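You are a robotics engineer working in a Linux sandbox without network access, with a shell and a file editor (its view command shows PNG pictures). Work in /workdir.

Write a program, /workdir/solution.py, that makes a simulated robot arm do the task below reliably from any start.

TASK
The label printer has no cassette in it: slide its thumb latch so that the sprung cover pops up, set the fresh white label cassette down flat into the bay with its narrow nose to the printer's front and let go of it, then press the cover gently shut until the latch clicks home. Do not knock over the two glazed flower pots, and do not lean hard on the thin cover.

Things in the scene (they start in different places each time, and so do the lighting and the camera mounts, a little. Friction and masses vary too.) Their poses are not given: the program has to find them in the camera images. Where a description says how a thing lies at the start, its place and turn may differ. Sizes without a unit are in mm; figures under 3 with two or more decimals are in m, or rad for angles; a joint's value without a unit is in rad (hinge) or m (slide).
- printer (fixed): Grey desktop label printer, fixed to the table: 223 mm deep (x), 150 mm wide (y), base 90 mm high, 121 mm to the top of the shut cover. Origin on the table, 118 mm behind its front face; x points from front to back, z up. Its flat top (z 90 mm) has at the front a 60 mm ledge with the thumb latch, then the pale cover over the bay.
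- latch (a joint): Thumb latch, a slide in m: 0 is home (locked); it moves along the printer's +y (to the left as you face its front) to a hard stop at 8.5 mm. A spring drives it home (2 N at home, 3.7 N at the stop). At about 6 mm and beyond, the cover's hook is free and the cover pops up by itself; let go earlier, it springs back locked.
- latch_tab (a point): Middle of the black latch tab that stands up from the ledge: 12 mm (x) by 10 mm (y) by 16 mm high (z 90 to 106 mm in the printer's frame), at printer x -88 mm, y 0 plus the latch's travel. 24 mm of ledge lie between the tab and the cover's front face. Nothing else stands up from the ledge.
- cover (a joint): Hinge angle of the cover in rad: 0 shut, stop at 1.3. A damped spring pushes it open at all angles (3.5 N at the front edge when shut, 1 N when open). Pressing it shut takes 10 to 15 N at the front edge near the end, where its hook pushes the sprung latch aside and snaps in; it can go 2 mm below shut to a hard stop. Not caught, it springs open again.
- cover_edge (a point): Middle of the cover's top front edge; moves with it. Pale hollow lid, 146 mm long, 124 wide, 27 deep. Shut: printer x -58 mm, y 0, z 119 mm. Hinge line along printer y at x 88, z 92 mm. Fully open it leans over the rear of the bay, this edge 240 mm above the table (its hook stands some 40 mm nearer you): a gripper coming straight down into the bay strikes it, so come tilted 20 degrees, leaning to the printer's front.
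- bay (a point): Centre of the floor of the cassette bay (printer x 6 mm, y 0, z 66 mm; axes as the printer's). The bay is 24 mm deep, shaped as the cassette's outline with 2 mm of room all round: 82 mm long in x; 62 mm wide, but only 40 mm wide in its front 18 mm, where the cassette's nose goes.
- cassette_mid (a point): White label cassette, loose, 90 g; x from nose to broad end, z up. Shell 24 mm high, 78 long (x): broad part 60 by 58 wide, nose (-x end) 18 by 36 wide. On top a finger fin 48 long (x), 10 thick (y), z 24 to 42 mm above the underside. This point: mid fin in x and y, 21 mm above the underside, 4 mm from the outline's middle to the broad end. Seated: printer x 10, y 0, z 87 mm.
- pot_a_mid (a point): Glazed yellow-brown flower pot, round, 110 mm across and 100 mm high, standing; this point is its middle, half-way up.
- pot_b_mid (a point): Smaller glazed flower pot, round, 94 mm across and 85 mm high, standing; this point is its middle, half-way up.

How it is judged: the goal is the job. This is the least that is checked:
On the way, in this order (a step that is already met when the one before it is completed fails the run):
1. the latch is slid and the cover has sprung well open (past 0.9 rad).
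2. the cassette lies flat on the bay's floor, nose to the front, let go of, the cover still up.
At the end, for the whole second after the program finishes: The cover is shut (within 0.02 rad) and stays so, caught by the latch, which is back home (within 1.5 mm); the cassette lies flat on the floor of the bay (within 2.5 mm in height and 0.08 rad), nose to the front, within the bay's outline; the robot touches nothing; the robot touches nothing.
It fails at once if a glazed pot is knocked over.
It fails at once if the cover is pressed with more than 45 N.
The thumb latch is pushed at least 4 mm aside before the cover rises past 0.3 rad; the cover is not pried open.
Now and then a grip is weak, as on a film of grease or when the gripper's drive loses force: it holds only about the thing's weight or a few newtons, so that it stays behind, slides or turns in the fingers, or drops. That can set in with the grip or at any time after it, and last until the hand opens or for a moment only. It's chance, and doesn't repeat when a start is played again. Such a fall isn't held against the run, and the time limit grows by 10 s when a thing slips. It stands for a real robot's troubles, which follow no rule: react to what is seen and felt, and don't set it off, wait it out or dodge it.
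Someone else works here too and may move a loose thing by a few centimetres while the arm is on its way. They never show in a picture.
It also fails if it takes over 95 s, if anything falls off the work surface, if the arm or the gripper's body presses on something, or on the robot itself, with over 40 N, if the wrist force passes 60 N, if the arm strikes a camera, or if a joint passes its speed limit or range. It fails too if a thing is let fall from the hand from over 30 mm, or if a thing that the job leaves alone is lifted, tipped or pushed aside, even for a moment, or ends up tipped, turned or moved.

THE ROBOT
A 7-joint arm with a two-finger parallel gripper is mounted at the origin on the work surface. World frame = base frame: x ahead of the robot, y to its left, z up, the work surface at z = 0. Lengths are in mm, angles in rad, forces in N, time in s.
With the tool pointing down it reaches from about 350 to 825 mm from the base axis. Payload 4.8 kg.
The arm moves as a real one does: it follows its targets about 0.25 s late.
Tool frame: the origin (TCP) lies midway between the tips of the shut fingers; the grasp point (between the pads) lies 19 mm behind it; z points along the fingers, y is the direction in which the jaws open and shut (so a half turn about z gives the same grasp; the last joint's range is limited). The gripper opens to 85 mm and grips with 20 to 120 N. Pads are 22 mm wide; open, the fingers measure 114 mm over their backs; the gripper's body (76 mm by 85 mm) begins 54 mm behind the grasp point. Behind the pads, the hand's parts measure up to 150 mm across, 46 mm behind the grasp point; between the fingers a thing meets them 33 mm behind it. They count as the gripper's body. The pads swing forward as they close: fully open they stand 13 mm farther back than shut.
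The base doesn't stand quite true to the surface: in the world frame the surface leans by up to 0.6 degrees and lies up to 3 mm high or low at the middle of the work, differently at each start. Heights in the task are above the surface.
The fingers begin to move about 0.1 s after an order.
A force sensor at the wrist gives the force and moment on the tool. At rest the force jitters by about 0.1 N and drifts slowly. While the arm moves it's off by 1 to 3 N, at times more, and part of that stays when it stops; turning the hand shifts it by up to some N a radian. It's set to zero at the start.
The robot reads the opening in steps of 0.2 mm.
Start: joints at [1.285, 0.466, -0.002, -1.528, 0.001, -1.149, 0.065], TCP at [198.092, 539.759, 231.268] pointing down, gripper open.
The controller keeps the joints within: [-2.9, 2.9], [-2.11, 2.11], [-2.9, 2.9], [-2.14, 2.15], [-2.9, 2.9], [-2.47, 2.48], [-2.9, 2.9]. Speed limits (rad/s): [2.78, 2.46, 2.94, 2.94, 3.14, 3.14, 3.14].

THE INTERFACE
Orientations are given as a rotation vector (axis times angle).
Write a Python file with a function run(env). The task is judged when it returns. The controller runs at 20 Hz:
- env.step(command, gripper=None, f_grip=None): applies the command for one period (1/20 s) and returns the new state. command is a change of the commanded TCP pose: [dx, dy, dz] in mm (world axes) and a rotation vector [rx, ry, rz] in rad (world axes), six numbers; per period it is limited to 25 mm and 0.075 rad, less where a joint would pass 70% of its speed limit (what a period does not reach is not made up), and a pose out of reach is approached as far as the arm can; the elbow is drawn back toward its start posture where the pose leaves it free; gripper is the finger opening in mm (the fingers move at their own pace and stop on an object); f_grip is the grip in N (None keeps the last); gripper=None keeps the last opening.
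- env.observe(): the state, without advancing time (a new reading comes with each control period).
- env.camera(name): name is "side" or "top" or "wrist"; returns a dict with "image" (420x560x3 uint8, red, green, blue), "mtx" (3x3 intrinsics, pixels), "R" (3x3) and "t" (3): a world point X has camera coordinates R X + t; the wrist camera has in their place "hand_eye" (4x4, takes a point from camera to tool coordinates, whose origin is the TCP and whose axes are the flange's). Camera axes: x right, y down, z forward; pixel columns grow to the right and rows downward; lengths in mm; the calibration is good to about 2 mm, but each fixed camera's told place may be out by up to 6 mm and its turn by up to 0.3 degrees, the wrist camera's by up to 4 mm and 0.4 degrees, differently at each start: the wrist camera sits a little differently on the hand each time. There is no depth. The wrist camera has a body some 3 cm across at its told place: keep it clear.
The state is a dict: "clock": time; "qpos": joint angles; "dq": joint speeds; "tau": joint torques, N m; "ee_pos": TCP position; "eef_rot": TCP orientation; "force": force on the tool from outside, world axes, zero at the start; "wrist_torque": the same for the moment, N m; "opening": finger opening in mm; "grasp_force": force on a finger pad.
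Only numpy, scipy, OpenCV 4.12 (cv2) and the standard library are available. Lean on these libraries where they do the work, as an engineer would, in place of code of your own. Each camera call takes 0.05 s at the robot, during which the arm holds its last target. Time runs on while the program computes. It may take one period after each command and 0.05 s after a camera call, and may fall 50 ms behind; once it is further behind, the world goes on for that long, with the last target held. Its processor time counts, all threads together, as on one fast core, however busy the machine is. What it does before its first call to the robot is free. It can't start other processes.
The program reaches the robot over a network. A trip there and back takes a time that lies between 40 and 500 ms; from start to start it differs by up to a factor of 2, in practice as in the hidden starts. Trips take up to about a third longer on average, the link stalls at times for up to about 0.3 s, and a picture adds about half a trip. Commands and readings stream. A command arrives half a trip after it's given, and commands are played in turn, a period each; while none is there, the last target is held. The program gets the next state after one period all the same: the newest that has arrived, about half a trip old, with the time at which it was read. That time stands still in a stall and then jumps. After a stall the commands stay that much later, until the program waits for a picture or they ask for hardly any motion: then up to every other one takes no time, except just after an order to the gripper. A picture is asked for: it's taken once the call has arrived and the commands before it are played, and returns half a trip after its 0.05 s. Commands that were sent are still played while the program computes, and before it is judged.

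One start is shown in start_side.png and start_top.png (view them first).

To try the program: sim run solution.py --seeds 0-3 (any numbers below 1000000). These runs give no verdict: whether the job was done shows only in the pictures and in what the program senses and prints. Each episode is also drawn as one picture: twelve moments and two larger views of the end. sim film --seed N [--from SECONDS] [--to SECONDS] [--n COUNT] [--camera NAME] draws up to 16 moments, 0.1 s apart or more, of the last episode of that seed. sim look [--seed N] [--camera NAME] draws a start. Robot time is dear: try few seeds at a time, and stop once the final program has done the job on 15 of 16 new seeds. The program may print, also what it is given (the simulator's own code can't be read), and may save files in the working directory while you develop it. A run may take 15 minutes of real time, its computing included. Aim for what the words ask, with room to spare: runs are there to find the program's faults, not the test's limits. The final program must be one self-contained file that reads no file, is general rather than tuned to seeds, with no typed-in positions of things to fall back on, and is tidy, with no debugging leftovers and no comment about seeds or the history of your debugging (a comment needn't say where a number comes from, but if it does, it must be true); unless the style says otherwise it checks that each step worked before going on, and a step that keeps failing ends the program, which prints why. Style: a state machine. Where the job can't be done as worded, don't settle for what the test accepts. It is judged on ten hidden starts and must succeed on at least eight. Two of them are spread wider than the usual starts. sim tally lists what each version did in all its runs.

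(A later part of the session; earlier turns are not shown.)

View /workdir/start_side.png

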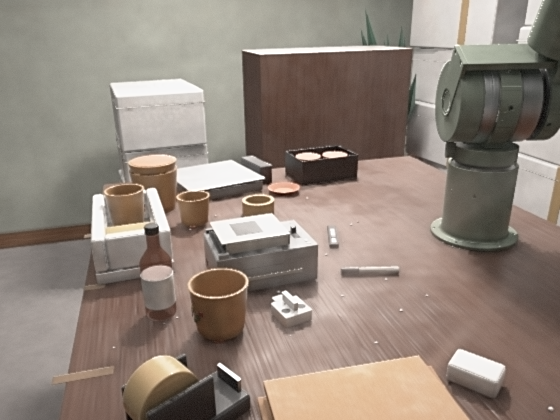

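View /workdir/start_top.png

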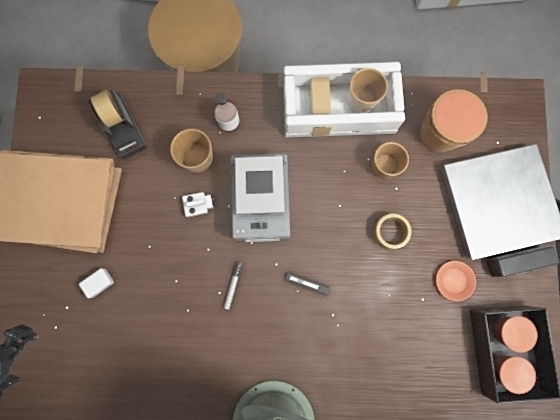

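```bash
cd /workdir; cat > solution.py <<'E'
"""Load a label cassette into the printer: unlatch the cover, seat the cassette, shut the cover.

Lengths are in mm, angles in rad, forces in N. Poses are 4x4 matrices.
The "hand" frame is the tool frame turned upright: its origin is the TCP, z points up along the
hand, x toward the wrist camera. The cassette's origin is on its underside, below the fin's middle.
"""
from collections import Counter, deque
from itertools import product

import cv2
import numpy as np
from scipy.ndimage import map_coordinates
from scipy.optimize import least_squares
from scipy.spatial.transform import Rotation

cv2.setNumThreads(1)

DT = 0.05

# Arm
UPRIGHT = np.diag([1.0, -1.0, -1.0, 1.0])   # hand frame <-> tool frame
WRIST_LENGTH = 365.6                        # TCP to the wrist's centre
SHOULDER_HEIGHT = 347.0
REACH = (350.0, 835.0)                      # usable distance from shoulder to wrist
MAX_TWIST = 2.6                             # usable turn of the last joint
TRAVEL_HEIGHT = 160.0
MARGIN = 10.0                               # wanted between the hand and anything else
GRIP_FORCE = 60.0
OPEN_WIDE, OPEN_PADS, OPEN_LOOK, OPEN_FIN = 85.0, 60.0, 50.0, 26.0

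# Printer, in its own frame
DECK_Z, FLOOR_Z, COVER_Z = 90.0, 66.0, 119.0
SEAT_X = 10.0
HINGE_X, HINGE_Z, COVER_OPEN = 88.0, 92.0, 1.3
COVER_LENGTH, COVER_DEPTH = 146.0, 27.0
LATCH_TRAVEL = 8.5

# Cassette, in its own frame
SHELL_Z = 24.0
OUTLINE = np.array([(35, -29), (35, 29), (-25, 29), (-25, 18), (-43, 18), (-43, -18), (-25, -18),
                    (-25, -29)], float)
REEL_X, REEL_Y, REEL_RADIUS = 14.0, 17.0, 9.0
TILT = np.radians(21)                       # lean toward the nose that clears the open cover
PAD_HALF_WIDTH = 11.0


class Failure(Exception):
    """The job cannot go on; the message says why."""


class Dropped(Exception):
    """The fingers have closed on nothing while carrying the cassette."""


# ---------------------------------------------------------------------------------- geometry

def pose(x=0.0, y=0.0, z=0.0, yaw=0.0, tilt=0.0, roll=0.0):
    """A positive tilt leans the frame's z axis toward its -x."""
    result = np.eye(4)
    result[:3, :3] = Rotation.from_euler("ZYX", [yaw, -tilt, roll]).as_matrix()
    result[:3, 3] = x, y, z
    return result


def coords(frame):
    """Inverse of pose()."""
    yaw, pitch, roll = Rotation.from_matrix(frame[:3, :3]).as_euler("ZYX")
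    return np.r_[frame[:3, 3], yaw, -pitch, roll]


def rigid(shift, rotvec):
    result = np.eye(4)
    result[:3, :3] = cv2.Rodrigues(np.array(rotvec, float))[0]
    result[:3, 3] = shift
    return result


def difference(goal, start):
    """Shift and rotation vector, in world axes, that take start to goal."""
    turn = Rotation.from_matrix(goal[:3, :3] @ start[:3, :3].T).as_rotvec()
    return np.r_[goal[:3, 3] - start[:3, 3], turn]


inv = np.linalg.inv


def apply(frame, points):
    return np.asarray(points, float) @ frame[:3, :3].T + frame[:3, 3]


def raised(frame, height):
    result = frame.copy()
    result[2, 3] += height
    return result


def at_height(frame, z):
    return raised(frame, z - frame[2, 3])


def lean(frame):
    return np.arccos(np.clip(frame[2, 2], -1, 1))


def wrap(angle):
    return (angle + np.pi) % (2 * np.pi) - np.pi


def wrist_centre(hand):
    return apply(hand, [0, 0, WRIST_LENGTH])


def twist(hand):
    """Approximate angle of the last joint."""
    x, y, _ = wrist_centre(hand)
    return wrap(np.arctan2(y, x) - np.arctan2(hand[1, 0], hand[0, 0]))


def reach(hand):
    return np.linalg.norm(wrist_centre(hand) - [0, 0, SHOULDER_HEIGHT])


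def hand_coords(hand):
    """coords() with the yaw unwrapped so that interpolating keeps the last joint in range."""
    result = coords(hand)
    x, y, _ = wrist_centre(hand)
    result[3] = np.arctan2(y, x) - twist(hand)
    return result


def between(start, goal, fractions):
    a, b = hand_coords(start), hand_coords(goal)
    rows = a + np.outer(fractions, b - a)
    poses = np.tile(np.eye(4), (len(rows), 1, 1))
    poses[:, :3, :3] = Rotation.from_euler("ZYX", rows[:, 3:] * [1, -1, 1]).as_matrix()
    poses[:, :3, 3] = rows[:, :3]
    return poses


def grip_pose(tilt, flipped=False):
    """The hand in the cassette's frame: pads on the fin, their low corner just above the shell."""
    z = SHELL_Z + 2.0 + PAD_HALF_WIDTH * np.sin(tilt)
    return pose(-2.0, 0, z, np.pi * flipped, tilt)


def lowest_point(cassette):
    return apply(cassette, np.c_[OUTLINE, np.zeros(len(OUTLINE))])[:, 2].min()


# ------------------------------------------------------------------------------------ vision
# An edge model is (points, tangents); seen from above, the brighter side is left of the tangent.

def line_edges(start, end, spacing, inset=2.0):
    start, end = np.array(start, float), np.array(end, float)
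    length = np.linalg.norm(end - start)
    tangent = (end - start) / length
    steps = np.linspace(inset, length - inset, max(2, int(length / spacing)))
    return start + np.outer(steps, tangent), np.tile(tangent, (len(steps), 1))


def join(parts):
    return tuple(np.vstack(column) for column in zip(*parts))


def polygon_edges(corners, z, spacing):
    corners = np.c_[corners, np.full(len(corners), z)]
    return join(line_edges(a, b, spacing) for a, b in zip(corners, np.roll(corners, -1, 0)))


def reel_edges(y):
    angle = np.linspace(0, 2 * np.pi, 24, endpoint=False)
    radial = np.c_[np.cos(angle), np.sin(angle), 0 * angle]
    return [REEL_X, y, SHELL_Z] + REEL_RADIUS * radial, np.cross(radial, [0, 0, 1])


def rectangle(x0, x1, y0, y1):
    return np.array([(x0, y0), (x1, y0), (x1, y1), (x0, y1)], float)


WINDOW = rectangle(-7.8, 52.4, -35.2, 35.2)
COVER_TOP = rectangle(-58, 90, -62, 62)
WINDOW_EDGES = polygon_edges(WINDOW[::-1], COVER_Z + 0.4, 5)
COVER_EDGES = join([WINDOW_EDGES, polygon_edges(COVER_TOP, COVER_Z, 9)])
SHELL_EDGES = polygon_edges(OUTLINE, SHELL_Z, 3)
REEL_EDGES = join([reel_edges(-REEL_Y), reel_edges(REEL_Y)])


def pad_edges(opening):
    """Silhouette of the fingertips in the hand frame, for an opening near OPEN_PADS."""
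    y, z, x = opening / 2, 5.2, PAD_HALF_WIDTH
    corners = [(x, y + 7, z), (x, y, z), (-x, y, z), (-x, y, z + 20)]
    mirrored = [(cx, -cy, cz) for cx, cy, cz in corners[::-1]]
    return join(line_edges(a, b, 1.5) for side in (corners, mirrored) for a, b in zip(side, side[1:]))


def cassette_edges(eye):
    """Reels and silhouette from an eye point: where a side face shows, its lower edge counts."""
    points, tangents = SHELL_EDGES
    facing = np.sum(np.cross(tangents, [0, 0, 1]) * (eye - points), axis=1) > 0
    return join([(points - np.outer(facing, [0, 0, SHELL_Z]), tangents), REEL_EDGES])


class View:
    """A picture with its camera's pose; hand and opening are given for the wrist camera."""

    def __init__(self, shot, camera, hand=None, opening=None):
        self.image, self.matrix = shot["image"], shot["mtx"]
        self.camera, self.hand, self.opening = camera, hand, opening
        self.whiteness = self.image.min(axis=2).astype(np.float32)
        self.smooth = cv2.GaussianBlur(self.whiteness, (0, 0), 0.8)
        self.from_world = inv(camera)

    def project(self, points):
        rays = apply(self.from_world, points) @ self.matrix.T
        return rays[..., :2] / rays[..., 2:]

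    def sample(self, pixels):
        return map_coordinates(self.smooth, [pixels[..., 1], pixels[..., 0]], order=1, mode="nearest")

    def sees(self, points):
        """Which points are in the picture and not behind the fingers."""
        pixels = self.project(points)
        inside = np.all((pixels > 3) & (pixels < np.array(self.image.shape[1::-1]) - 4), axis=1)
        if self.hand is None:
            return inside
        to_hand = inv(self.hand)
        eye, local = apply(to_hand, self.camera[:3, 3]), apply(to_hand, points)
        x, y, _ = (eye + (local - eye) * (eye[2] / (eye[2] - local[:, 2:]))).T
        half = self.opening / 2
        out = np.abs(y) - half
        fingers = (out > -2) & (((x < 13) & (out < 12)) | ((x < 7) & (out < 19 + 0.3 * half)) | (x < -7))
        return inside & ~fingers & (x > -45)

    def overhead(self, channel, corner, size, z, scale):
        """Resample a channel on the level plane z: columns along world x, rows along y."""
        plane = np.array([[scale, 0, corner[0]], [0, scale, corner[1]], [0, 0, z], [0, 0, 1]])
        return cv2.warpPerspective(channel, self.matrix @ self.from_world[:3] @ plane,
                                   tuple(int(s / scale) for s in size),
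                                   flags=cv2.INTER_LINEAR | cv2.WARP_INVERSE_MAP,
                                   borderMode=cv2.BORDER_REPLICATE)


def fit_edges(view, edges, guess, sigma, radii):
    """Refine a pose on the picture's edges, searching ever fewer pixels to either side.

    sigma is the guess's uncertainty along and about its own axes. Returns the pose and the share
    of the visible edge points that agree with it.
    """
    points, tangents = edges
    sigma = np.array(sigma, float)
    change = np.zeros(6)

    def changed(c):
        return guess @ rigid(c[:3] * sigma[:3], c[3:] * sigma[3:])

    for radius in radii:
        current = changed(change)
        pixels = view.project(apply(current, points))
        along = view.project(apply(current, points + tangents)) - pixels
        normals = np.c_[along[:, 1], -along[:, 0]] / np.linalg.norm(along, axis=1)[:, None]
        offsets = np.arange(-radius - 1, radius + 1.1, 0.25)
        profile = view.sample(pixels[:, None] + offsets[:, None] * normals[:, None])
        slope = (profile[:, 8:] - profile[:, :-8]) / 2
        peak = slope.max(axis=1)
        weight = np.maximum(slope - 0.7 * peak[:, None], 0)
        weight *= np.abs(offsets[4:-4] - offsets[4:-4][slope.argmax(axis=1), None]) < 1.6
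        found = pixels + normals * (weight @ offsets[4:-4] / (weight.sum(axis=1) + 1e-9))[:, None]
        visible = view.sees(apply(current, points))
        good = visible & (peak > 5)
        if good.sum() < 12:
            return guess, 0.0

        def misfit(c):
            gap = view.project(apply(changed(c), points[good])) - found[good]
            return np.sum(gap * normals[good], axis=1)

        change = least_squares(lambda c: np.r_[np.arcsinh(misfit(c) / (0.2 * radius)), c], change,
                               method="lm", xtol=1e-4, ftol=1e-4, max_nfev=120).x
    return changed(change), np.sum(np.abs(misfit(change)) < 1.0) / visible.sum()


def fit_cassette(view, guess, sigma, radii=(12, 6, 3, 2)):
    return fit_edges(view, cassette_edges(apply(inv(guess), view.camera[:3, 3])), guess, sigma, radii)


def draw_template(layers, half, yaw, scale):
    """Paint (polygon, shade) layers turned by yaw on a square with the origin at its centre."""
    size, fine = 2 * int(half / scale) + 1, 4
    canvas = np.full((size * fine, size * fine), 0.3, np.float32)
    turn = pose(yaw=yaw)[:2, :2]
    for corners, shade in layers:
        pixels = corners @ turn.T * fine / scale + (size * fine - 1) / 2
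        cv2.fillPoly(canvas, [np.round(pixels).astype(np.int32)], shade)
    return cv2.resize(canvas, (size, size), interpolation=cv2.INTER_AREA)


SEARCH_SCALE = 2.5
WORK_AREA = ((200.0, -560.0), (620.0, 1120.0))      # corner and size of the searched surface
PRINTER_LAYERS = [(rectangle(-118, 105, -75, 75), 0.6), (COVER_TOP, 1.0), (WINDOW, 0.1),
                  (rectangle(-96, -80, -16, 28), 0.1)]
CASSETTE_LAYERS = [(OUTLINE, 1.0)] + [(reel_edges(y)[0][:, :2], -0.6) for y in (-REEL_Y, REEL_Y)]
PRINTER_TEMPLATES = [(yaw, draw_template(PRINTER_LAYERS, 110, yaw, SEARCH_SCALE))
                     for yaw in np.radians(np.arange(-48, 49, 6))]
CASSETTE_TEMPLATES = [(yaw, draw_template(CASSETTE_LAYERS, 46, yaw, SEARCH_SCALE))
                      for yaw in np.radians(np.arange(0, 360, 10))]


def best_match(view, templates, area, base_z, top_z):
    """Pose and score of the template that best matches a thing whose face is at top_z."""
    plan = view.overhead(view.smooth, *area, top_z, SEARCH_SCALE)
    plan += np.indices(plan.shape).sum(axis=0) % 2 * 12     # flat patches must not score high
    best = (-1.0, 0.0, 0.0, 0.0)
    for yaw, template in templates:
        _, score, _, place = cv2.minMaxLoc(cv2.matchTemplate(plan, template, cv2.TM_CCOEFF_NORMED))
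        x, y = area[0] + (np.array(place) + len(template) // 2) * SEARCH_SCALE
        best = max(best, (score, x, y, yaw))
    return pose(best[1], best[2], base_z, best[3]), best[0]


def find_pots(view):
    """Centres and radii of the round yellow-brown things, as rows (x, y, radius)."""
    rgb = cv2.GaussianBlur(view.image, (0, 0), 1).astype(np.float32)
    yellowness = (rgb[..., 1] - rgb[..., 2]) / (rgb.sum(axis=2) + 10)
    mask = (view.overhead(yellowness, *WORK_AREA, 80, SEARCH_SCALE) > 0.07).astype(np.uint8)
    mask = cv2.morphologyEx(mask, cv2.MORPH_CLOSE, np.ones((3, 3), np.uint8))
    cv2.drawContours(mask, cv2.findContours(mask, cv2.RETR_EXTERNAL, cv2.CHAIN_APPROX_NONE)[0], -1, 1, -1)
    depth = cv2.distanceTransform(mask, cv2.DIST_L2, 5) * SEARCH_SCALE
    rows, columns = np.nonzero((depth == cv2.dilate(depth, np.ones((15, 15)))) & (depth > 35) & (depth < 66))
    centres = np.c_[columns, rows] * SEARCH_SCALE + WORK_AREA[0]
    return np.c_[centres, np.maximum(depth[rows, columns], 47) + 6]


# ---------------------------------------------------------------------------------- planning

def hand_spheres(opening, held=None):
    """Rows (x, y, z, radius) that cover the hand and, given its pose in the hand, the cassette."""
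    half = opening / 2
    side = [(0, half + 4, 18, 13), (0, half + 10, 38, 15), (0, half + 27, 54, 14),
            (0, 42 + half / 2, 72, 15), (0, 52 + half / 5, 90, 16), (20, 22, 92, 23), (-20, 22, 92, 23)]
    rows = side + [(x, -y, z, r) for x, y, z, r in side]
    rows += [(0, 0, z, 46) for z in (130, 170, 210, 250)] + [(72, 0, 142, 18)]
    if held is not None:
        centres = [(-30, 0, 14), (-12, 16, 14), (-12, -16, 14), (22, 16, 14), (22, -16, 14)]
        rows += [(*centre, 19) for centre in apply(held, centres)]
    return np.array(rows, float)


class Scene:
    """The things that the hand must keep clear of once the cover is up."""

    def __init__(self, printer, pots):
        self.printer, self.pots = printer, pots
        cover = printer @ pose(HINGE_X, 0, HINGE_Z, tilt=-COVER_OPEN)
        boxes = [(printer, (-118, -75, 0), (105, 75, DECK_Z)),
                 (printer, (-94, -5, DECK_Z), (-82, 5, DECK_Z + 16)),
                 (cover, (-COVER_LENGTH, -62, 0), (0, 62, COVER_DEPTH)),
                 (cover, (-COVER_LENGTH, -16, -14), (-130, 16, 0))]
        self.boxes = [(inv(frame), np.array(low), np.array(high)) for frame, low, high in boxes]

    def clearance(self, hands, spheres):
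        hands = np.asarray(hands)
        centres = np.einsum("hij,sj->hsi", hands[:, :3, :3], spheres[:, :3]) + hands[:, None, :3, 3]
        gaps = []
        for to_box, low, high in self.boxes:
            local = apply(to_box, centres)
            gaps.append(np.linalg.norm(local - np.clip(local, low, high), axis=2))
        for x, y, radius in self.pots:
            beside = np.hypot(centres[..., 0] - x, centres[..., 1] - y) - radius
            gaps.append(np.hypot(np.maximum(beside, 0), np.maximum(centres[..., 2] - 103, 0)))
        return (np.min(gaps, axis=0) - spheres[:, 3]).min()

    def on_printer(self, frame):
        x, y, _ = apply(inv(self.printer), frame[:3, 3])
        return -125 < x < 110 and abs(y) < 80

    def grasp_room(self, hand):
        """Clearance of a straight descent to this hand pose; negative if the arm cannot take it."""
        if abs(twist(hand)) > MAX_TWIST or not REACH[0] + 15 < reach(hand) < REACH[1]:
            return -100.0
        heights = np.linspace(hand[2, 3], max(hand[2, 3], TRAVEL_HEIGHT), 6)
        return self.clearance([at_height(hand, z) for z in heights], hand_spheres(OPEN_FIN))

    def plan_grasp(self, cassette, spot):
        """Return (grip, staging): staging is None if the grip serves for loading, or else the
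        pose, at spot, to set the cassette down in so that it can be gripped for loading."""
        loading = grip_pose(TILT)
        direct = self.grasp_room(cassette @ loading)
        if direct >= (2.0 if self.on_printer(cassette) else MARGIN):
            return loading, None
        options = [(direct + 4.0, loading, None)]
        stagings = [(turn, pose(*spot, coords(cassette)[3] + turn)) for turn in np.radians(range(-180, 180, 15))]
        stagings = [(turn, staging, self.grasp_room(staging @ loading)) for turn, staging in stagings
                    if abs(twist(staging @ loading)) < MAX_TWIST - 0.2]
        for tilt, flipped in product((0.0, TILT), (False, True)):
            grip = grip_pose(tilt, flipped)
            first = self.grasp_room(cassette @ grip)
            for turn, staging, second in stagings:
                if min(first, second) > 0:
                    room = min(first, second, self.grasp_room(staging @ grip), 2 * MARGIN)
                    swing = abs(twist(staging @ grip) - twist(cassette @ grip)) + abs(
                        twist(staging @ loading) - twist(staging @ grip))
                    options.append((room - swing - 2 * flipped - 0.2 * abs(turn), grip, staging))
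        score, grip, staging = max(options, key=lambda option: option[0])
        if score < -4:
            raise Failure("there is no room to grip the cassette where it lies")
        return grip, staging

    def route(self, start, goal, spheres):
        """Waypoints from start to goal, as low as they can be, round the printer's front if need be."""
        middle = between(start, goal, [0.5])[0]
        detours = [None] + [apply(self.printer, [x, y, 0]) for x, y in product((-50, -110), (-170, 170))]
        best = (-np.inf, None)
        for height, detour in product((TRAVEL_HEIGHT, 200, 240, 290), detours):
            stops = [start, goal]
            if detour is not None:
                stops.insert(1, rigid(detour - middle[:3, 3], [0, 0, 0]) @ middle)
            stops = [at_height(stop, max(height, stop[2, 3])) for stop in stops]
            hands = np.vstack([between(a, b, np.linspace(0, 1, 25)) for a, b in zip(stops, stops[1:])])
            room = min(self.clearance(hands, spheres), min(map(reach, hands)) - REACH[0] + 2 * MARGIN)
            if room > best[0]:
                best = (room, stops + [goal])
            if room >= MARGIN:
                break
        if best[0] < 0:
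            raise Failure("there is no clear way for the hand")
        return best[1]


# --------------------------------------------------------------------------------------- arm

class Arm:
    """Motion, gripper and cameras, all in terms of the hand frame."""

    def __init__(self, env):
        self.env = env
        self.history = deque(maxlen=6)      # recent (clock, hand pose, force)
        self.read(env.observe())
        self.target = self.hand
        self.eye_correction = np.eye(4)
        self.carrying = False

    def read(self, state):
        self.state = state
        self.hand = rigid(state["ee_pos"], state["eef_rot"]) @ UPRIGHT
        self.fresh = not self.history or state["clock"] > self.history[-1][0]
        if self.fresh:
            self.history.append((state["clock"], self.hand, np.array(state["force"])))

    def step(self, target=None, trim=0.0, opening=None):
        """One period toward target; trim is added to the command without changing the target."""
        target = self.target if target is None else target
        command = difference(target, self.target) + trim
        self.target = target
        self.read(self.env.step(command, opening, GRIP_FORCE))
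        if self.carrying and self.state["opening"] < 6:
            self.carrying = False
            raise Dropped

    def wait(self, seconds):
        for _ in range(round(seconds / DT)):
            self.step()

    def speed(self):
        (t0, first, _), (t1, last, _) = self.history[0], self.history[-1]
        return np.linalg.norm(difference(last, first) * [1, 1, 1, 150, 150, 150]) / max(t1 - t0, DT)

    def mean_force(self):
        return np.mean([force for _, _, force in self.history], axis=0)

    def set_opening(self, opening, wait=False):
        if opening > 0:
            self.carrying = False
        self.step(opening=opening)
        if wait:
            readings = deque(maxlen=4)
            for count in range(60):
                self.step()
                if self.fresh:
                    readings.append(self.state["opening"])
                arrived = abs(self.state["opening"] - opening) < 1.5
                if arrived or (count > 14 and len(readings) == 4 and np.ptp(readings) < 0.3):
                    break

    def move(self, goal, speed=300.0, limit=None):
        """Move smoothly to goal. With a limit, stop where the force has changed by that much,
        give way and return False."""
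        change = hand_coords(goal) - hand_coords(self.target)
        distance, angle = np.linalg.norm(change[:3]), np.linalg.norm(change[3:])
        if distance < 0.05 and angle < 5e-4:
            return True
        count = int(max(distance / speed, angle / 1.1) / DT) + 1
        rates = np.convolve(np.ones(count), np.hanning(14 if distance > 60 or angle > 0.2 else 8)[1:-1])
        path = between(self.target, goal, np.cumsum(rates) / rates.sum())
        if limit is None:
            for target in path:
                self.step(target)
            return True
        baseline = self.mean_force()
        for target in [*path, *[goal] * 7]:
            self.step(target)
            while not self.fresh:
                self.step()
            if np.linalg.norm(self.state["force"] - baseline) > limit:
                self.step(self.hand)
                return False
        return True

    def settle(self, tolerance=1.0, timeout=2.5):
        """Wait in free space until the hand rests on its target, trimming away a lasting offset."""
        for count in range(round(timeout / DT)):
            error = difference(self.target, self.hand)
            size = np.linalg.norm(error * [1, 1, 1, 100, 100, 100])
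            slow = self.fresh and count > 3 and self.speed() < 3 + 2 * tolerance
            if slow and size < tolerance:
                return
            self.step(trim=0.06 * error if slow and count > 10 else 0.0)

    def look_from_above(self):
        shot = self.env.camera("top")
        self.read(self.env.observe())
        to_camera = np.eye(4)
        to_camera[:3, :3], to_camera[:3, 3] = shot["R"], shot["t"]
        return View(shot, inv(to_camera))

    def look(self):
        """A wrist picture; the hand's pose is taken between the readings before and after it."""
        before = self.hand
        shot = self.env.camera("wrist")
        self.read(self.env.observe())
        hand = between(before, self.hand, [0.7])[0]
        return View(shot, hand @ self.eye_correction @ UPRIGHT @ shot["hand_eye"], hand, self.state["opening"])


# --------------------------------------------------------------------------------------- job

class Job:
    """The state machine: each state does one step, checks it and returns the next state."""

    MAX_VISITS = 6

    def __init__(self, env):
        self.arm = Arm(env)
        self.park = self.arm.hand   # out of the top camera's way
        self.printer = None
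        self.scene = None
        self.cassette = None        # its last known pose in the world
        self.held = None            # its pose in the hand
        self.spot = None            # its last place on the table
        self.table_grasp = None     # the hand pose that last took it from there
        self.grip = self.staging = None
        self.visits = Counter()

    def run(self):
        state = self.survey
        while state is not None:
            name = state.__name__
            self.visits[name] += 1
            if self.visits[name] > self.MAX_VISITS:
                raise Failure(f"the step '{name}' keeps failing")
            self.say(name)
            try:
                state = state()
            except Dropped:
                self.say("the cassette slipped out of the fingers")
                self.cassette = at_height(self.arm.hand @ self.held, self.spot[2])
                state = self.recover

    def say(self, text):
        print(f"{self.arm.state['clock']:5.1f} s  {text}")

    def retries(self, state):
        return self.visits[state.__name__] - 1

    def over_printer(self, x, y, z, tilt=0.0):
        return self.printer @ pose(x, y, z, tilt=tilt)

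    def travel(self, goal):
        arm = self.arm
        spheres = hand_spheres(OPEN_FIN, self.held) if arm.carrying else hand_spheres(OPEN_WIDE)
        for stop in self.scene.route(arm.target, goal, spheres):
            arm.move(stop)

    # ---- perception

    def search_cassette(self, view, area):
        """The cassette's pose, on the table or on the printer, or None."""
        for z, top, loose in ((0.0, False, 0.01), (80.0, True, 0.15)):
            if top:
                area = (self.printer[:2, 3] - 170, (340.0, 340.0))
            guess, score = best_match(view, CASSETTE_TEMPLATES, area, z, z + SHELL_Z)
            if score < 0.45 or self.scene.on_printer(guess) != top:
                continue
            if view.hand is None:
                if score > 0.6:
                    return guess
                continue
            found, support = fit_cassette(view, guess, (5, 5, 12 if top else 4, loose, loose, 0.1), (8, 5, 3, 2))
            if support > 0.55:
                return found
        return None

    def measure_held(self):
        """Update the cassette's pose in the hand, where it can only slide and pivot between the pads."""
        view = self.arm.look()
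        pivot = pose(0, 0, 6)
        for angle in (0.0, 0.25, -0.25, 0.5, -0.5):
            guess = view.hand @ pivot @ pose(tilt=angle) @ inv(pivot) @ self.held
            found, support = fit_cassette(view, guess, (4, 1, 4, 0.004, 0.06, 0.01))
            if support > 0.7:
                self.held = inv(view.hand) @ found
                return True
        return False

    def held_askew(self):
        """How far the cassette has pivoted in the fingers."""
        return coords(self.grip @ self.held)[4]

    def holds_well(self):
        seen = self.measure_held()
        sunk = -(self.grip @ self.held)[2, 3]
        return seen and abs(self.held_askew()) < 0.12 and sunk < 7

    def cover_is_up(self):
        """The whole length of the bay's dark floor shows between the paler deck."""
        view = self.arm.look()
        xs = np.linspace(-22, 34, 8)
        floor = view.sample(view.project(apply(self.printer, [(x, 0, FLOOR_Z) for x in xs])))
        deck = view.sample(view.project(apply(self.printer, [(x, y, DECK_Z) for x in xs for y in (-48, 48)])))
        return floor.max() < 0.75 * np.median(deck)

    # ---- states

    def survey(self):
        """Find the printer, the cassette and the pots in the top picture."""
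        self.arm.set_opening(OPEN_PADS)
        view = self.arm.look_from_above()
        self.printer, score = best_match(view, PRINTER_TEMPLATES, WORK_AREA, 0.0, COVER_Z)
        if score < 0.55:
            self.say("the printer is not to be seen")
            return self.survey
        self.scene = Scene(self.printer, find_pots(view))
        self.cassette = self.search_cassette(view, WORK_AREA)
        if self.cassette is None:
            self.say("the cassette is not to be seen")
            return self.survey
        self.spot = self.cassette[:3, 3]
        return self.locate_printer

    def locate_printer(self):
        """Calibrate the wrist camera on the fingertips, seen against the pale cover, and measure
        the printer with the hand leaning as it will for loading, so that mounting errors cancel."""
        arm = self.arm
        above = self.over_printer(-12, 0, TRAVEL_HEIGHT, TILT)
        if not self.retries(self.locate_printer):
            arm.move(raised(above, 50), speed=380)
        arm.move(above)
        arm.settle()
        view = arm.look()
        bare = View({"image": view.image, "mtx": view.matrix}, view.camera)
        hand, pads_seen = fit_edges(bare, pad_edges(view.opening), view.hand, (3, 3, 3, 0.002, 0.002, 0.004),
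                                    (14, 6, 3, 2))
        rough, _ = fit_edges(view, WINDOW_EDGES, self.printer, (10, 10, 5, 0.001, 0.001, 0.1), (26, 10, 4))
        top = pose(z=COVER_Z)
        edges = (apply(inv(top), COVER_EDGES[0]), COVER_EDGES[1])
        found, support = fit_edges(view, edges, rough @ top, (5, 5, 5, 0.005, 0.005, 0.05), (5, 3, 2))
        if support > 0.7:
            self.printer = found @ inv(top)
        if support <= 0.7 or pads_seen <= 0.7:
            self.say("the cover or the fingertips do not show clearly")
            return self.locate_printer
        arm.eye_correction = inv(hand) @ view.hand @ arm.eye_correction
        self.printer = view.hand @ inv(hand) @ self.printer
        self.scene = Scene(self.printer, self.scene.pots)
        return self.unlatch

    def unlatch(self):
        """Push the tab aside with the shut fingers, standing forward of the cover's swing."""
        arm = self.arm
        x, z, start, touch = -94.0, DECK_Z + 6.0, -25.0, -18.0
        arm.set_opening(0.0)
        arm.move(self.over_printer(x, start, COVER_Z + 15))
        arm.settle(3.0)
        if arm.move(self.over_printer(x, start, z), speed=50, limit=10):
            arm.settle(1.5)
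            end = touch + LATCH_TRAVEL + 1.5 * self.retries(self.unlatch)
            arm.move(self.over_printer(x, touch + 3, z), speed=15, limit=12)
            arm.move(self.over_printer(x, end, z), speed=5, limit=8)
            arm.wait(0.3)
            arm.move(self.over_printer(x, touch - 2, z + 2), speed=40)
        arm.move(self.over_printer(x, touch - 2, TRAVEL_HEIGHT + 45))
        arm.wait(0.3)
        if not self.cover_is_up():
            self.say("the cover has not sprung open")
            return self.unlatch
        return self.find_cassette

    def find_cassette(self):
        """Look again from above the cassette, which may have been moved."""
        arm = self.arm
        grip, _ = self.scene.plan_grasp(self.cassette, self.spot)
        arm.set_opening(OPEN_WIDE)
        above = self.cassette @ grip
        self.travel(at_height(above, max(TRAVEL_HEIGHT, above[2, 3] + 60)))
        arm.settle(4.0)
        found = self.search_cassette(arm.look(), (self.cassette[:2, 3] - 150, (300.0, 300.0)))
        if found is None:
            return self.search_from_above
        self.cassette = found
        return self.approach

    def recover(self):
        """After a slip, look for the cassette below the hand."""
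        arm = self.arm
        arm.set_opening(OPEN_LOOK)
        arm.move(at_height(arm.target, max(arm.target[2, 3], TRAVEL_HEIGHT + 20)), speed=200)
        arm.set_opening(OPEN_WIDE)
        arm.settle(3.0)
        found = self.search_cassette(arm.look(), (self.cassette[:2, 3] - 200, (400.0, 400.0)))
        if found is None:
            return self.search_from_above
        self.cassette = found
        return self.approach if np.linalg.norm((found - arm.hand)[:2, 3]) < 50 else self.find_cassette

    def search_from_above(self):
        """Clear the top camera's view and search the whole table."""
        if self.retries(self.search_from_above) > 2:
            raise Failure("the cassette is not to be seen lying fin up")
        self.travel(self.park)
        self.arm.wait(0.4)
        found = self.search_cassette(self.arm.look_from_above(), WORK_AREA)
        if found is None:
            return self.search_from_above
        self.cassette = found
        return self.find_cassette

    def approach(self):
        """Hover just above the fin and measure the cassette closely."""
        arm = self.arm
        on_printer = self.scene.on_printer(self.cassette)
        if not on_printer:
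            self.spot = self.cassette[:3, 3]
        self.grip, self.staging = self.scene.plan_grasp(self.cassette, self.spot)
        arm.set_opening(OPEN_LOOK)
        hover = raised(self.cassette @ self.grip, 40)
        change = difference(hover, arm.target)
        if np.linalg.norm(change[:2]) > 15 or np.linalg.norm(change[3:]) > 0.2:
            self.travel(at_height(hover, max(TRAVEL_HEIGHT, hover[2, 3])))
        arm.move(hover, speed=200)
        arm.settle(1.5)
        loose = 0.1 if on_printer else 0.005
        found, support = fit_cassette(arm.look(), self.cassette, (4, 4, 4, loose, loose, 0.05))
        if support < 0.7:
            self.say("the cassette is no longer where it was seen")
            return self.recover
        moved = difference(found, self.cassette)
        self.cassette = found
        return self.approach if np.linalg.norm(moved[:2]) > 6 or abs(moved[5]) > 0.1 else self.grasp

    def grasp(self):
        """Grip the fin, lift a little and check that the cassette has come along."""
        arm = self.arm
        goal = self.cassette @ self.grip
        arm.set_opening(OPEN_FIN)
        arm.move(raised(goal, 24), speed=80)
        if not (arm.move(raised(goal, 5), speed=40, limit=12) and arm.move(goal, speed=12, limit=8)):
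            if arm.hand[2, 3] > goal[2, 3] + 3:
                self.say("the fingers met something on the way down")
                return self.recover
            arm.move(raised(arm.target, 2))
        arm.set_opening(0.0, wait=True)
        if not 8 < arm.state["opening"] < 13 or arm.state["grasp_force"] < GRIP_FORCE / 4:
            self.say("the fingers have no firm hold of the fin")
            arm.set_opening(OPEN_FIN, wait=True)
            arm.move(raised(goal, 40), speed=100)
            return self.approach
        if not self.scene.on_printer(self.cassette):
            self.table_grasp = goal
        self.held = inv(self.grip)
        arm.carrying = True
        arm.move(raised(goal, 28), speed=100)
        arm.wait(0.3)
        if not self.holds_well():
            self.say("the cassette has shifted in the fingers")
            return self.put_back
        return self.carry if self.staging is None else self.turn_cassette

    def turn_cassette(self):
        """Set the cassette down facing a way in which the leaning hand can grip it."""
        self.table_grasp = self.staging @ self.grip
        return self.put_back

    def put_back(self):
        """Set the cassette down on the table, to be gripped afresh."""
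        arm = self.arm
        goal = self.table_grasp
        if goal is None:
            raise Failure("the cassette will not stay in the fingers")
        if np.linalg.norm((goal - arm.target)[:2, 3]) > 20:
            self.travel(at_height(goal, TRAVEL_HEIGHT))
            arm.move(raised(goal, 50), speed=200)
        arm.move(raised(goal, 28), speed=100)
        arm.settle(3.0)
        if self.measure_held():
            goal = raised(goal, self.spot[2] - lowest_point(goal @ self.held))
            arm.move(raised(goal, 5), speed=50, limit=10)
        arm.move(goal, speed=10, limit=6)
        arm.set_opening(OPEN_FIN, wait=True)
        x, y, _, yaw, _, _ = coords(arm.hand @ self.held)
        self.cassette = pose(x, y, self.spot[2], yaw)
        arm.move(raised(goal, 40), speed=150)
        return self.approach

    def carry(self):
        """Bring the cassette in front of the open cover."""
        self.travel(self.over_printer(-25, 0, TRAVEL_HEIGHT, TILT))
        if not self.holds_well():
            self.say("the cassette has shifted in the fingers")
            return self.put_back
        return self.insert

    def loading_pose(self, z, shift=(0.0, 0.0)):
        """The hand pose that has the cassette's underside at z in line with the bay."""
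        askew = self.held_askew()
        left = askew - np.clip(askew, -0.06, 0.03)      # the hand's lean must stay near TILT
        return self.printer @ pose(SEAT_X + shift[0], shift[1], z + 43 * abs(left), tilt=left) @ inv(self.held)

    def insert(self):
        """Line the cassette up just above the bay and lower it until it meets the floor."""
        arm = self.arm
        shifts = [(0, 0), (0, 0), (1.5, 0), (-1.5, 0), (0, 1.5), (0, -1.5)]
        shift = shifts[self.retries(self.insert)]
        arm.move(self.loading_pose(DECK_Z + 14, shift), speed=150)
        if not self.holds_well():
            self.say("the cassette has shifted in the fingers")
            return self.put_back
        arm.move(self.loading_pose(DECK_Z + 3, shift), speed=40)
        arm.settle(0.6)
        if arm.move(self.loading_pose(DECK_Z - 3, shift), speed=10, limit=10):
            if arm.move(self.loading_pose(FLOOR_Z + 3, shift), speed=25, limit=18):
                arm.move(self.loading_pose(FLOOR_Z - 1, shift), speed=6, limit=6)
        if self.measure_held() and lowest_point(inv(self.printer) @ arm.hand @ self.held) < FLOOR_Z + 2.5:
            return self.release
        self.say("the cassette has not reached the bay's floor")
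        arm.move(raised(arm.target, 30), speed=60)
        return self.insert

    def release(self):
        """Let go, draw back along the fingers and check how the cassette lies."""
        arm = self.arm
        arm.set_opening(OPEN_FIN, wait=True)
        arm.move(arm.target @ pose(z=45), speed=150)
        arm.set_opening(OPEN_LOOK)
        arm.settle(3.0)
        seat = self.printer @ pose(SEAT_X, 0, FLOOR_Z)
        self.cassette, support = fit_cassette(arm.look(), seat, (3, 3, 5, 0.05, 0.05, 0.05))
        error = inv(seat) @ self.cassette
        if support > 0.6 and np.abs(error[:3, 3]).max() < 3.5 and lean(error) < 0.07:
            return self.shut_cover
        self.say("the cassette does not lie flat in the bay")
        return self.recover

    def on_cover(self, angle, sink=0.0):
        """The upright hand with its fingertips' front corner on the cover, near its front edge."""
        cover = pose(HINGE_X, 0, HINGE_Z, tilt=-angle)
        x, _, z = apply(cover, [16 - COVER_LENGTH, 0, COVER_DEPTH])
        return self.over_printer(x + PAD_HALF_WIDTH, 0, z - sink)

    def shut_cover(self):
        """Reach over the open cover, draw it down along its arc and press until it is caught."""
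        arm = self.arm
        arm.set_opening(0.0)
        behind = self.on_cover(COVER_OPEN) @ pose(x=12)
        over = at_height(behind, self.printer[2, 3] + 268)
        arm.move(self.over_printer(-20, 0, 268))
        arm.move(over)
        arm.settle(4.0)
        if arm.move(behind, speed=80, limit=12):
            free = arm.mean_force()
            rates = np.convolve(np.ones(46), np.hanning(14)[1:-1])
            arm.move(self.on_cover(COVER_OPEN), speed=60)
            for fraction in np.cumsum(rates) / rates.sum():
                arm.step(self.on_cover(COVER_OPEN + fraction * (0.1 - COVER_OPEN)))
                if np.linalg.norm(arm.state["force"] - free) > 25:
                    arm.step(arm.hand)
                    break
            else:
                arm.wait(0.3)
                if arm.move(self.on_cover(0.0, -1.0), speed=10, limit=22):
                    arm.move(self.on_cover(0.0, 2.0 + self.retries(self.shut_cover)), speed=4, limit=12)
        arm.move(raised(arm.target, 60), speed=150)
        arm.move(self.over_printer(-50, 0, max(190, arm.target[2, 3] - self.printer[2, 3])))
        return self.check_shut

    def check_shut(self):
        """With the hand clear, the cover must still lie where it lay at the start."""
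        self.arm.settle(2.0)
        found, support = fit_edges(self.arm.look(), COVER_EDGES, self.printer, (3, 3, 3, 0.003, 0.003, 0.01),
                                   (8, 4, 2))
        if support > 0.7 and abs((inv(self.printer) @ found)[2, 3]) < 3:
            self.say("the cassette is loaded and the cover is shut")
            return None
        self.say("the cover has not been caught")
        return self.shut_cover


def run(env):
    job = Job(env)
    try:
        job.run()
    except Failure as failure:
        job.say(f"giving up: {failure}")
E
cat > t1.py <<'E'
import pickle,glob,time
from solution import *
np.set_printoptions(precision=2,suppress=True,linewidth=200)
c=pickle.load(open(glob.glob('d/p0*')[0],'rb'))['top'];T=np.eye(4);T[:3,:3]=c['R'];T[:3,3]=c['t']
out=[]
for s,i in enumerate(list(range(1,9))+list(range(11,35))):
    im=cv2.imread(f'pics/look_{i}.png');v=View(dict(image=im[...,::-1].copy(),mtx=c['mtx']),inv(T));t=time.process_time()
    P,a=best_match(v,PRINTER_TEMPLATES,WORK_AREA,0,119);C,b=best_match(v,CASSETTE_TEMPLATES,WORK_AREA,0,24);pots=find_pots(v);t1=time.process_time()
    sc=Scene(P,pots)
    try: g,st=sc.plan_grasp(C,C[:3,3])
    except Failure as e: print(e)
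    t2=time.process_time()
    C2=C if st is None else st;G=grip_pose(TILT)
    r=sc.route(C2@G,P@pose(-25,0,160,tilt=TILT),hand_spheres(26,inv(G)));t3=time.process_time()
    r0=sc.route(P@pose(-94,-20,205),at_height(C@g,160),hand_spheres(85))
    im2=im.copy();cv2.circle(im2,tuple(v.project(raised(C,24)[:3,3]).astype(int)),22,(70,80,120),-1)
    _,b2=best_match(View(dict(image=im2[...,::-1].copy(),mtx=c['mtx']),inv(T)),CASSETTE_TEMPLATES,WORK_AREA,0,24)
    print(s,coords(P)[[0,1,3]],'%.2f'%a,coords(C)[[0,1,3]],'%.2f %.2f'%(b,b2),'room %.0f tw %.1f r %.0f'%(sc.grasp_room(C@G),twist(C@G),reach(C@G)),None if st is None else (coords(g)[3:5],round(coords(st)[3],2)),len(r),r[1][2,3],len(r0),r0[1][2,3],'t %.2f %.2f %.2f'%(t1-t,t2-t1,t3-t2))
    for x,y,rr in pots: cv2.circle(im,tuple(v.project(np.array([x,y,80])).astype(int)),int(rr/2.6),(0,255,0))
    for F,E in ((P,COVER_EDGES),(C,SHELL_EDGES)):
        for u in v.project(apply(F,E[0])): im[int(u[1]+.5),int(u[0]+.5)]=(0,0,255)
    out.append(im[70:320,70:490])
cv2.imwrite('m.png',np.vstack([np.hstack(out[i:i+4]) for i in range(0,32,4)]))
E
OMP_NUM_THREADS=1 python3 t1.py
```

View /workdir/m.png

```text
0 [545.    45.    -0.31] 0.86 [ 425.   -187.5     2.09] 0.76 0.50 room -100 tw -2.6 r 578 (array([ 0., -0.]), np.float64(1.57)) 3 160.0 3 160.0 t 0.07 0.01 0.00
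1 [605.   -17.5   -0.21] 0.87 [ 492.5 -265.    -0.7] 0.75 0.54 room 112 tw 0.3 r 431 None 3 160.0 3 160.0 t 0.07 0.00 0.00
2 [ 610.   -132.5    -0.31] 0.87 [ 545.   -322.5    -0.35] 0.77 0.53 room 41 tw -0.2 r 504 None 3 160.0 3 160.0 t 0.07 0.00 0.00
3 [550.    7.5   0. ] 0.83 [ 457.5  -265.     -1.05] 0.78 0.55 room 118 tw 0.7 r 419 None 3 160.0 3 160.0 t 0.07 0.00 0.00
4 [512.5   47.5   -0.31] 0.83 [ 497.5  -392.5    -2.27] 0.73 0.55 room 65 tw 1.8 r 652 None 4 160.0 3 160.0 t 0.07 0.00 0.00
5 [547.5  30.   -0.1] 0.84 [500.   285.    -2.09] 0.75 0.53 room -100 tw 2.7 r 694 (array([ 3.14, -0.  ]), np.float64(-1.57)) 3 160.0 3 160.0 t 0.07 0.01 0.00
6 [567.5 -25.   -0.1] 0.89 [495.   370.    -0.35] 0.77 0.57 room 162 tw 1.2 r 557 None 3 160.0 3 160.0 t 0.07 0.00 0.00
7 [530.   127.5   -0.21] 0.82 [ 437.5  -312.5     0.17] 0.74 0.54 room 193 tw -1.0 r 455 None 3 160.0 3 160.0 t 0.07 0.00 0.00
8 [565.    72.5    0.21] 0.84 [527.5 302.5   1.4] 0.78 0.55 room 70 tw -1.1 r 533 None 3 160.0 3 160.0 t 0.07 0.00 0.00
9 [567.5  -42.5    0.21] 0.84 [440.  297.5   1.4] 0.72 0.55 room 87 tw -1.0 r 450 None 3 160.0 3 160.0 t 0.07 0.00 0.00
10 [ 615.   -122.5    -0.31] 0.87 [ 435.   -227.5    -0.52] 0.75 0.53 room -100 tw 0.1 r 359 (array([ 0., -0.]), np.float64(-0.79)) 3 160.0 3 160.0 t 0.07 0.01 0.00
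11 [567.5   20.    -0.31] 0.82 [590.  335.   -1.4] 0.75 0.52 room 55 tw 2.1 r 734 None 3 160.0 3 160.0 t 0.07 0.00 0.00
12 [492.5  130.    -0.21] 0.86 [ 645.   -225.      0.35] 0.73 0.50 room 34 tw -0.8 r 587 None 4 200.0 3 160.0 t 0.07 0.00 0.01
13 [567.5   67.5   -0.21] 0.84 [ 467.5  -255.      1.05] 0.77 0.53 room 58 tw -1.8 r 546 None 3 160.0 3 160.0 t 0.07 0.00 0.00
14 [622.5   52.5    0.21] 0.85 [512.5  395.     1.75] 0.76 0.55 room 3 tw -1.3 r 598 (array([ 0., -0.]), np.float64(0.7)) 3 160.0 3 160.0 t 0.06 0.02 0.00
15 [562.5  -42.5   -0.31] 0.84 [505.  140.    1.4] 0.75 0.55 room 9 tw -1.4 r 483 (array([ 0., -0.]), np.float64(-0.44)) 3 160.0 3 160.0 t 0.06 0.01 0.00
16 [ 520.  -107.5   -0.1] 0.86 [ 455.   -402.5    -2.97] 0.68 0.54 room 6 tw 2.4 r 699 (array([ 0., -0.]), np.float64(-1.4)) 3 160.0 3 160.0 t 0.06 0.02 0.00
17 [590.   -50.    -0.31] 0.86 [575.   142.5   -2.09] 0.79 0.51 room 44 tw 2.5 r 692 None 3 160.0 3 160.0 t 0.07 0.00 0.00
18 [650.    -5.    -0.31] 0.84 [627.5  202.5   -1.75] 0.74 0.54 room -2 tw 2.2 r 731 (array([ 0., -0.]), np.float64(-0.17)) 3 160.0 3 160.0 t 0.07 0.01 0.00
19 [590.    85.    -0.31] 0.85 [405.   212.5    1.92] 0.76 0.53 room 25 tw -1.7 r 460 None 3 160.0 3 160.0 t 0.07 0.00 0.00
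20 [ 570.  -117.5    0. ] 0.84 [555.  347.5   0. ] 0.75 0.52 room 134 tw 0.7 r 547 None 3 160.0 3 160.0 t 0.07 0.00 0.00
21 [550.   -82.5   -0.31] 0.82 [535.   315.     1.57] 0.75 0.52 room 50 tw -1.2 r 566 None 3 160.0 3 160.0 t 0.07 0.00 0.00
22 [622.5 -57.5   0.1] 0.83 [455.   355.     1.75] 0.76 0.55 room 153 tw -1.3 r 529 None 3 160.0 3 160.0 t 0.07 0.00 0.00
23 [532.5   62.5    0.31] 0.84 [ 557.5  -400.     -2.97] 0.72 0.52 room 308 tw 2.5 r 785 None 3 160.0 3 160.0 t 0.07 0.00 0.00
24 [550.   37.5   0. ] 0.84 [ 522.5  -375.      2.09] 0.73 0.52 room -100 tw -2.8 r 767 (array([ 3.14, -0.  ]), np.float64(0.79)) 3 160.0 3 160.0 t 0.07 0.01 0.00
25 [ 632.5 -172.5   -0.1] 0.82 [ 605.   -362.5    -1.57] 0.67 0.54 room 36 tw 1.2 r 648 None 3 160.0 3 160.0 t 0.07 0.00 0.00
26 [627.5  45.    0.1] 0.87 [507.5  347.5    1.05] 0.80 0.55 room 63 tw -0.6 r 499 None 3 160.0 3 160.0 t 0.06 0.00 0.00
27 [537.5 -30.   -0.1] 0.86 [ 490.   -187.5    -1.05] 0.76 0.56 room 13 tw 0.9 r 430 None 3 160.0 3 160.0 t 0.07 0.00 0.00
28 [547.5 -10.    0.1] 0.85 [ 500.   -317.5     1.92] 0.74 0.55 room -100 tw -2.6 r 703 (array([ 0., -0.]), np.float64(1.66)) 3 160.0 3 160.0 t 0.07 0.01 0.00
29 [582.5 -32.5  -0.1] 0.85 [ 412.5  -425.      3.14] 0.77 0.52 room 123 tw 2.5 r 692 None 3 160.0 3 160.0 t 0.07 0.00 0.00
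30 [ 542.5 -135.     0.1] 0.86 [477.5  297.5   -0.17] 0.74 0.55 room 102 tw 0.9 r 473 None 3 160.0 3 160.0 t 0.07 0.00 0.00
31 [ 527.5 -145.    -0.1] 0.78 [ 457.5  -297.5     1.57] 0.73 0.51 room 25 tw -2.3 r 629 None 3 160.0 3 160.0 t 0.07 0.00 0.00
```

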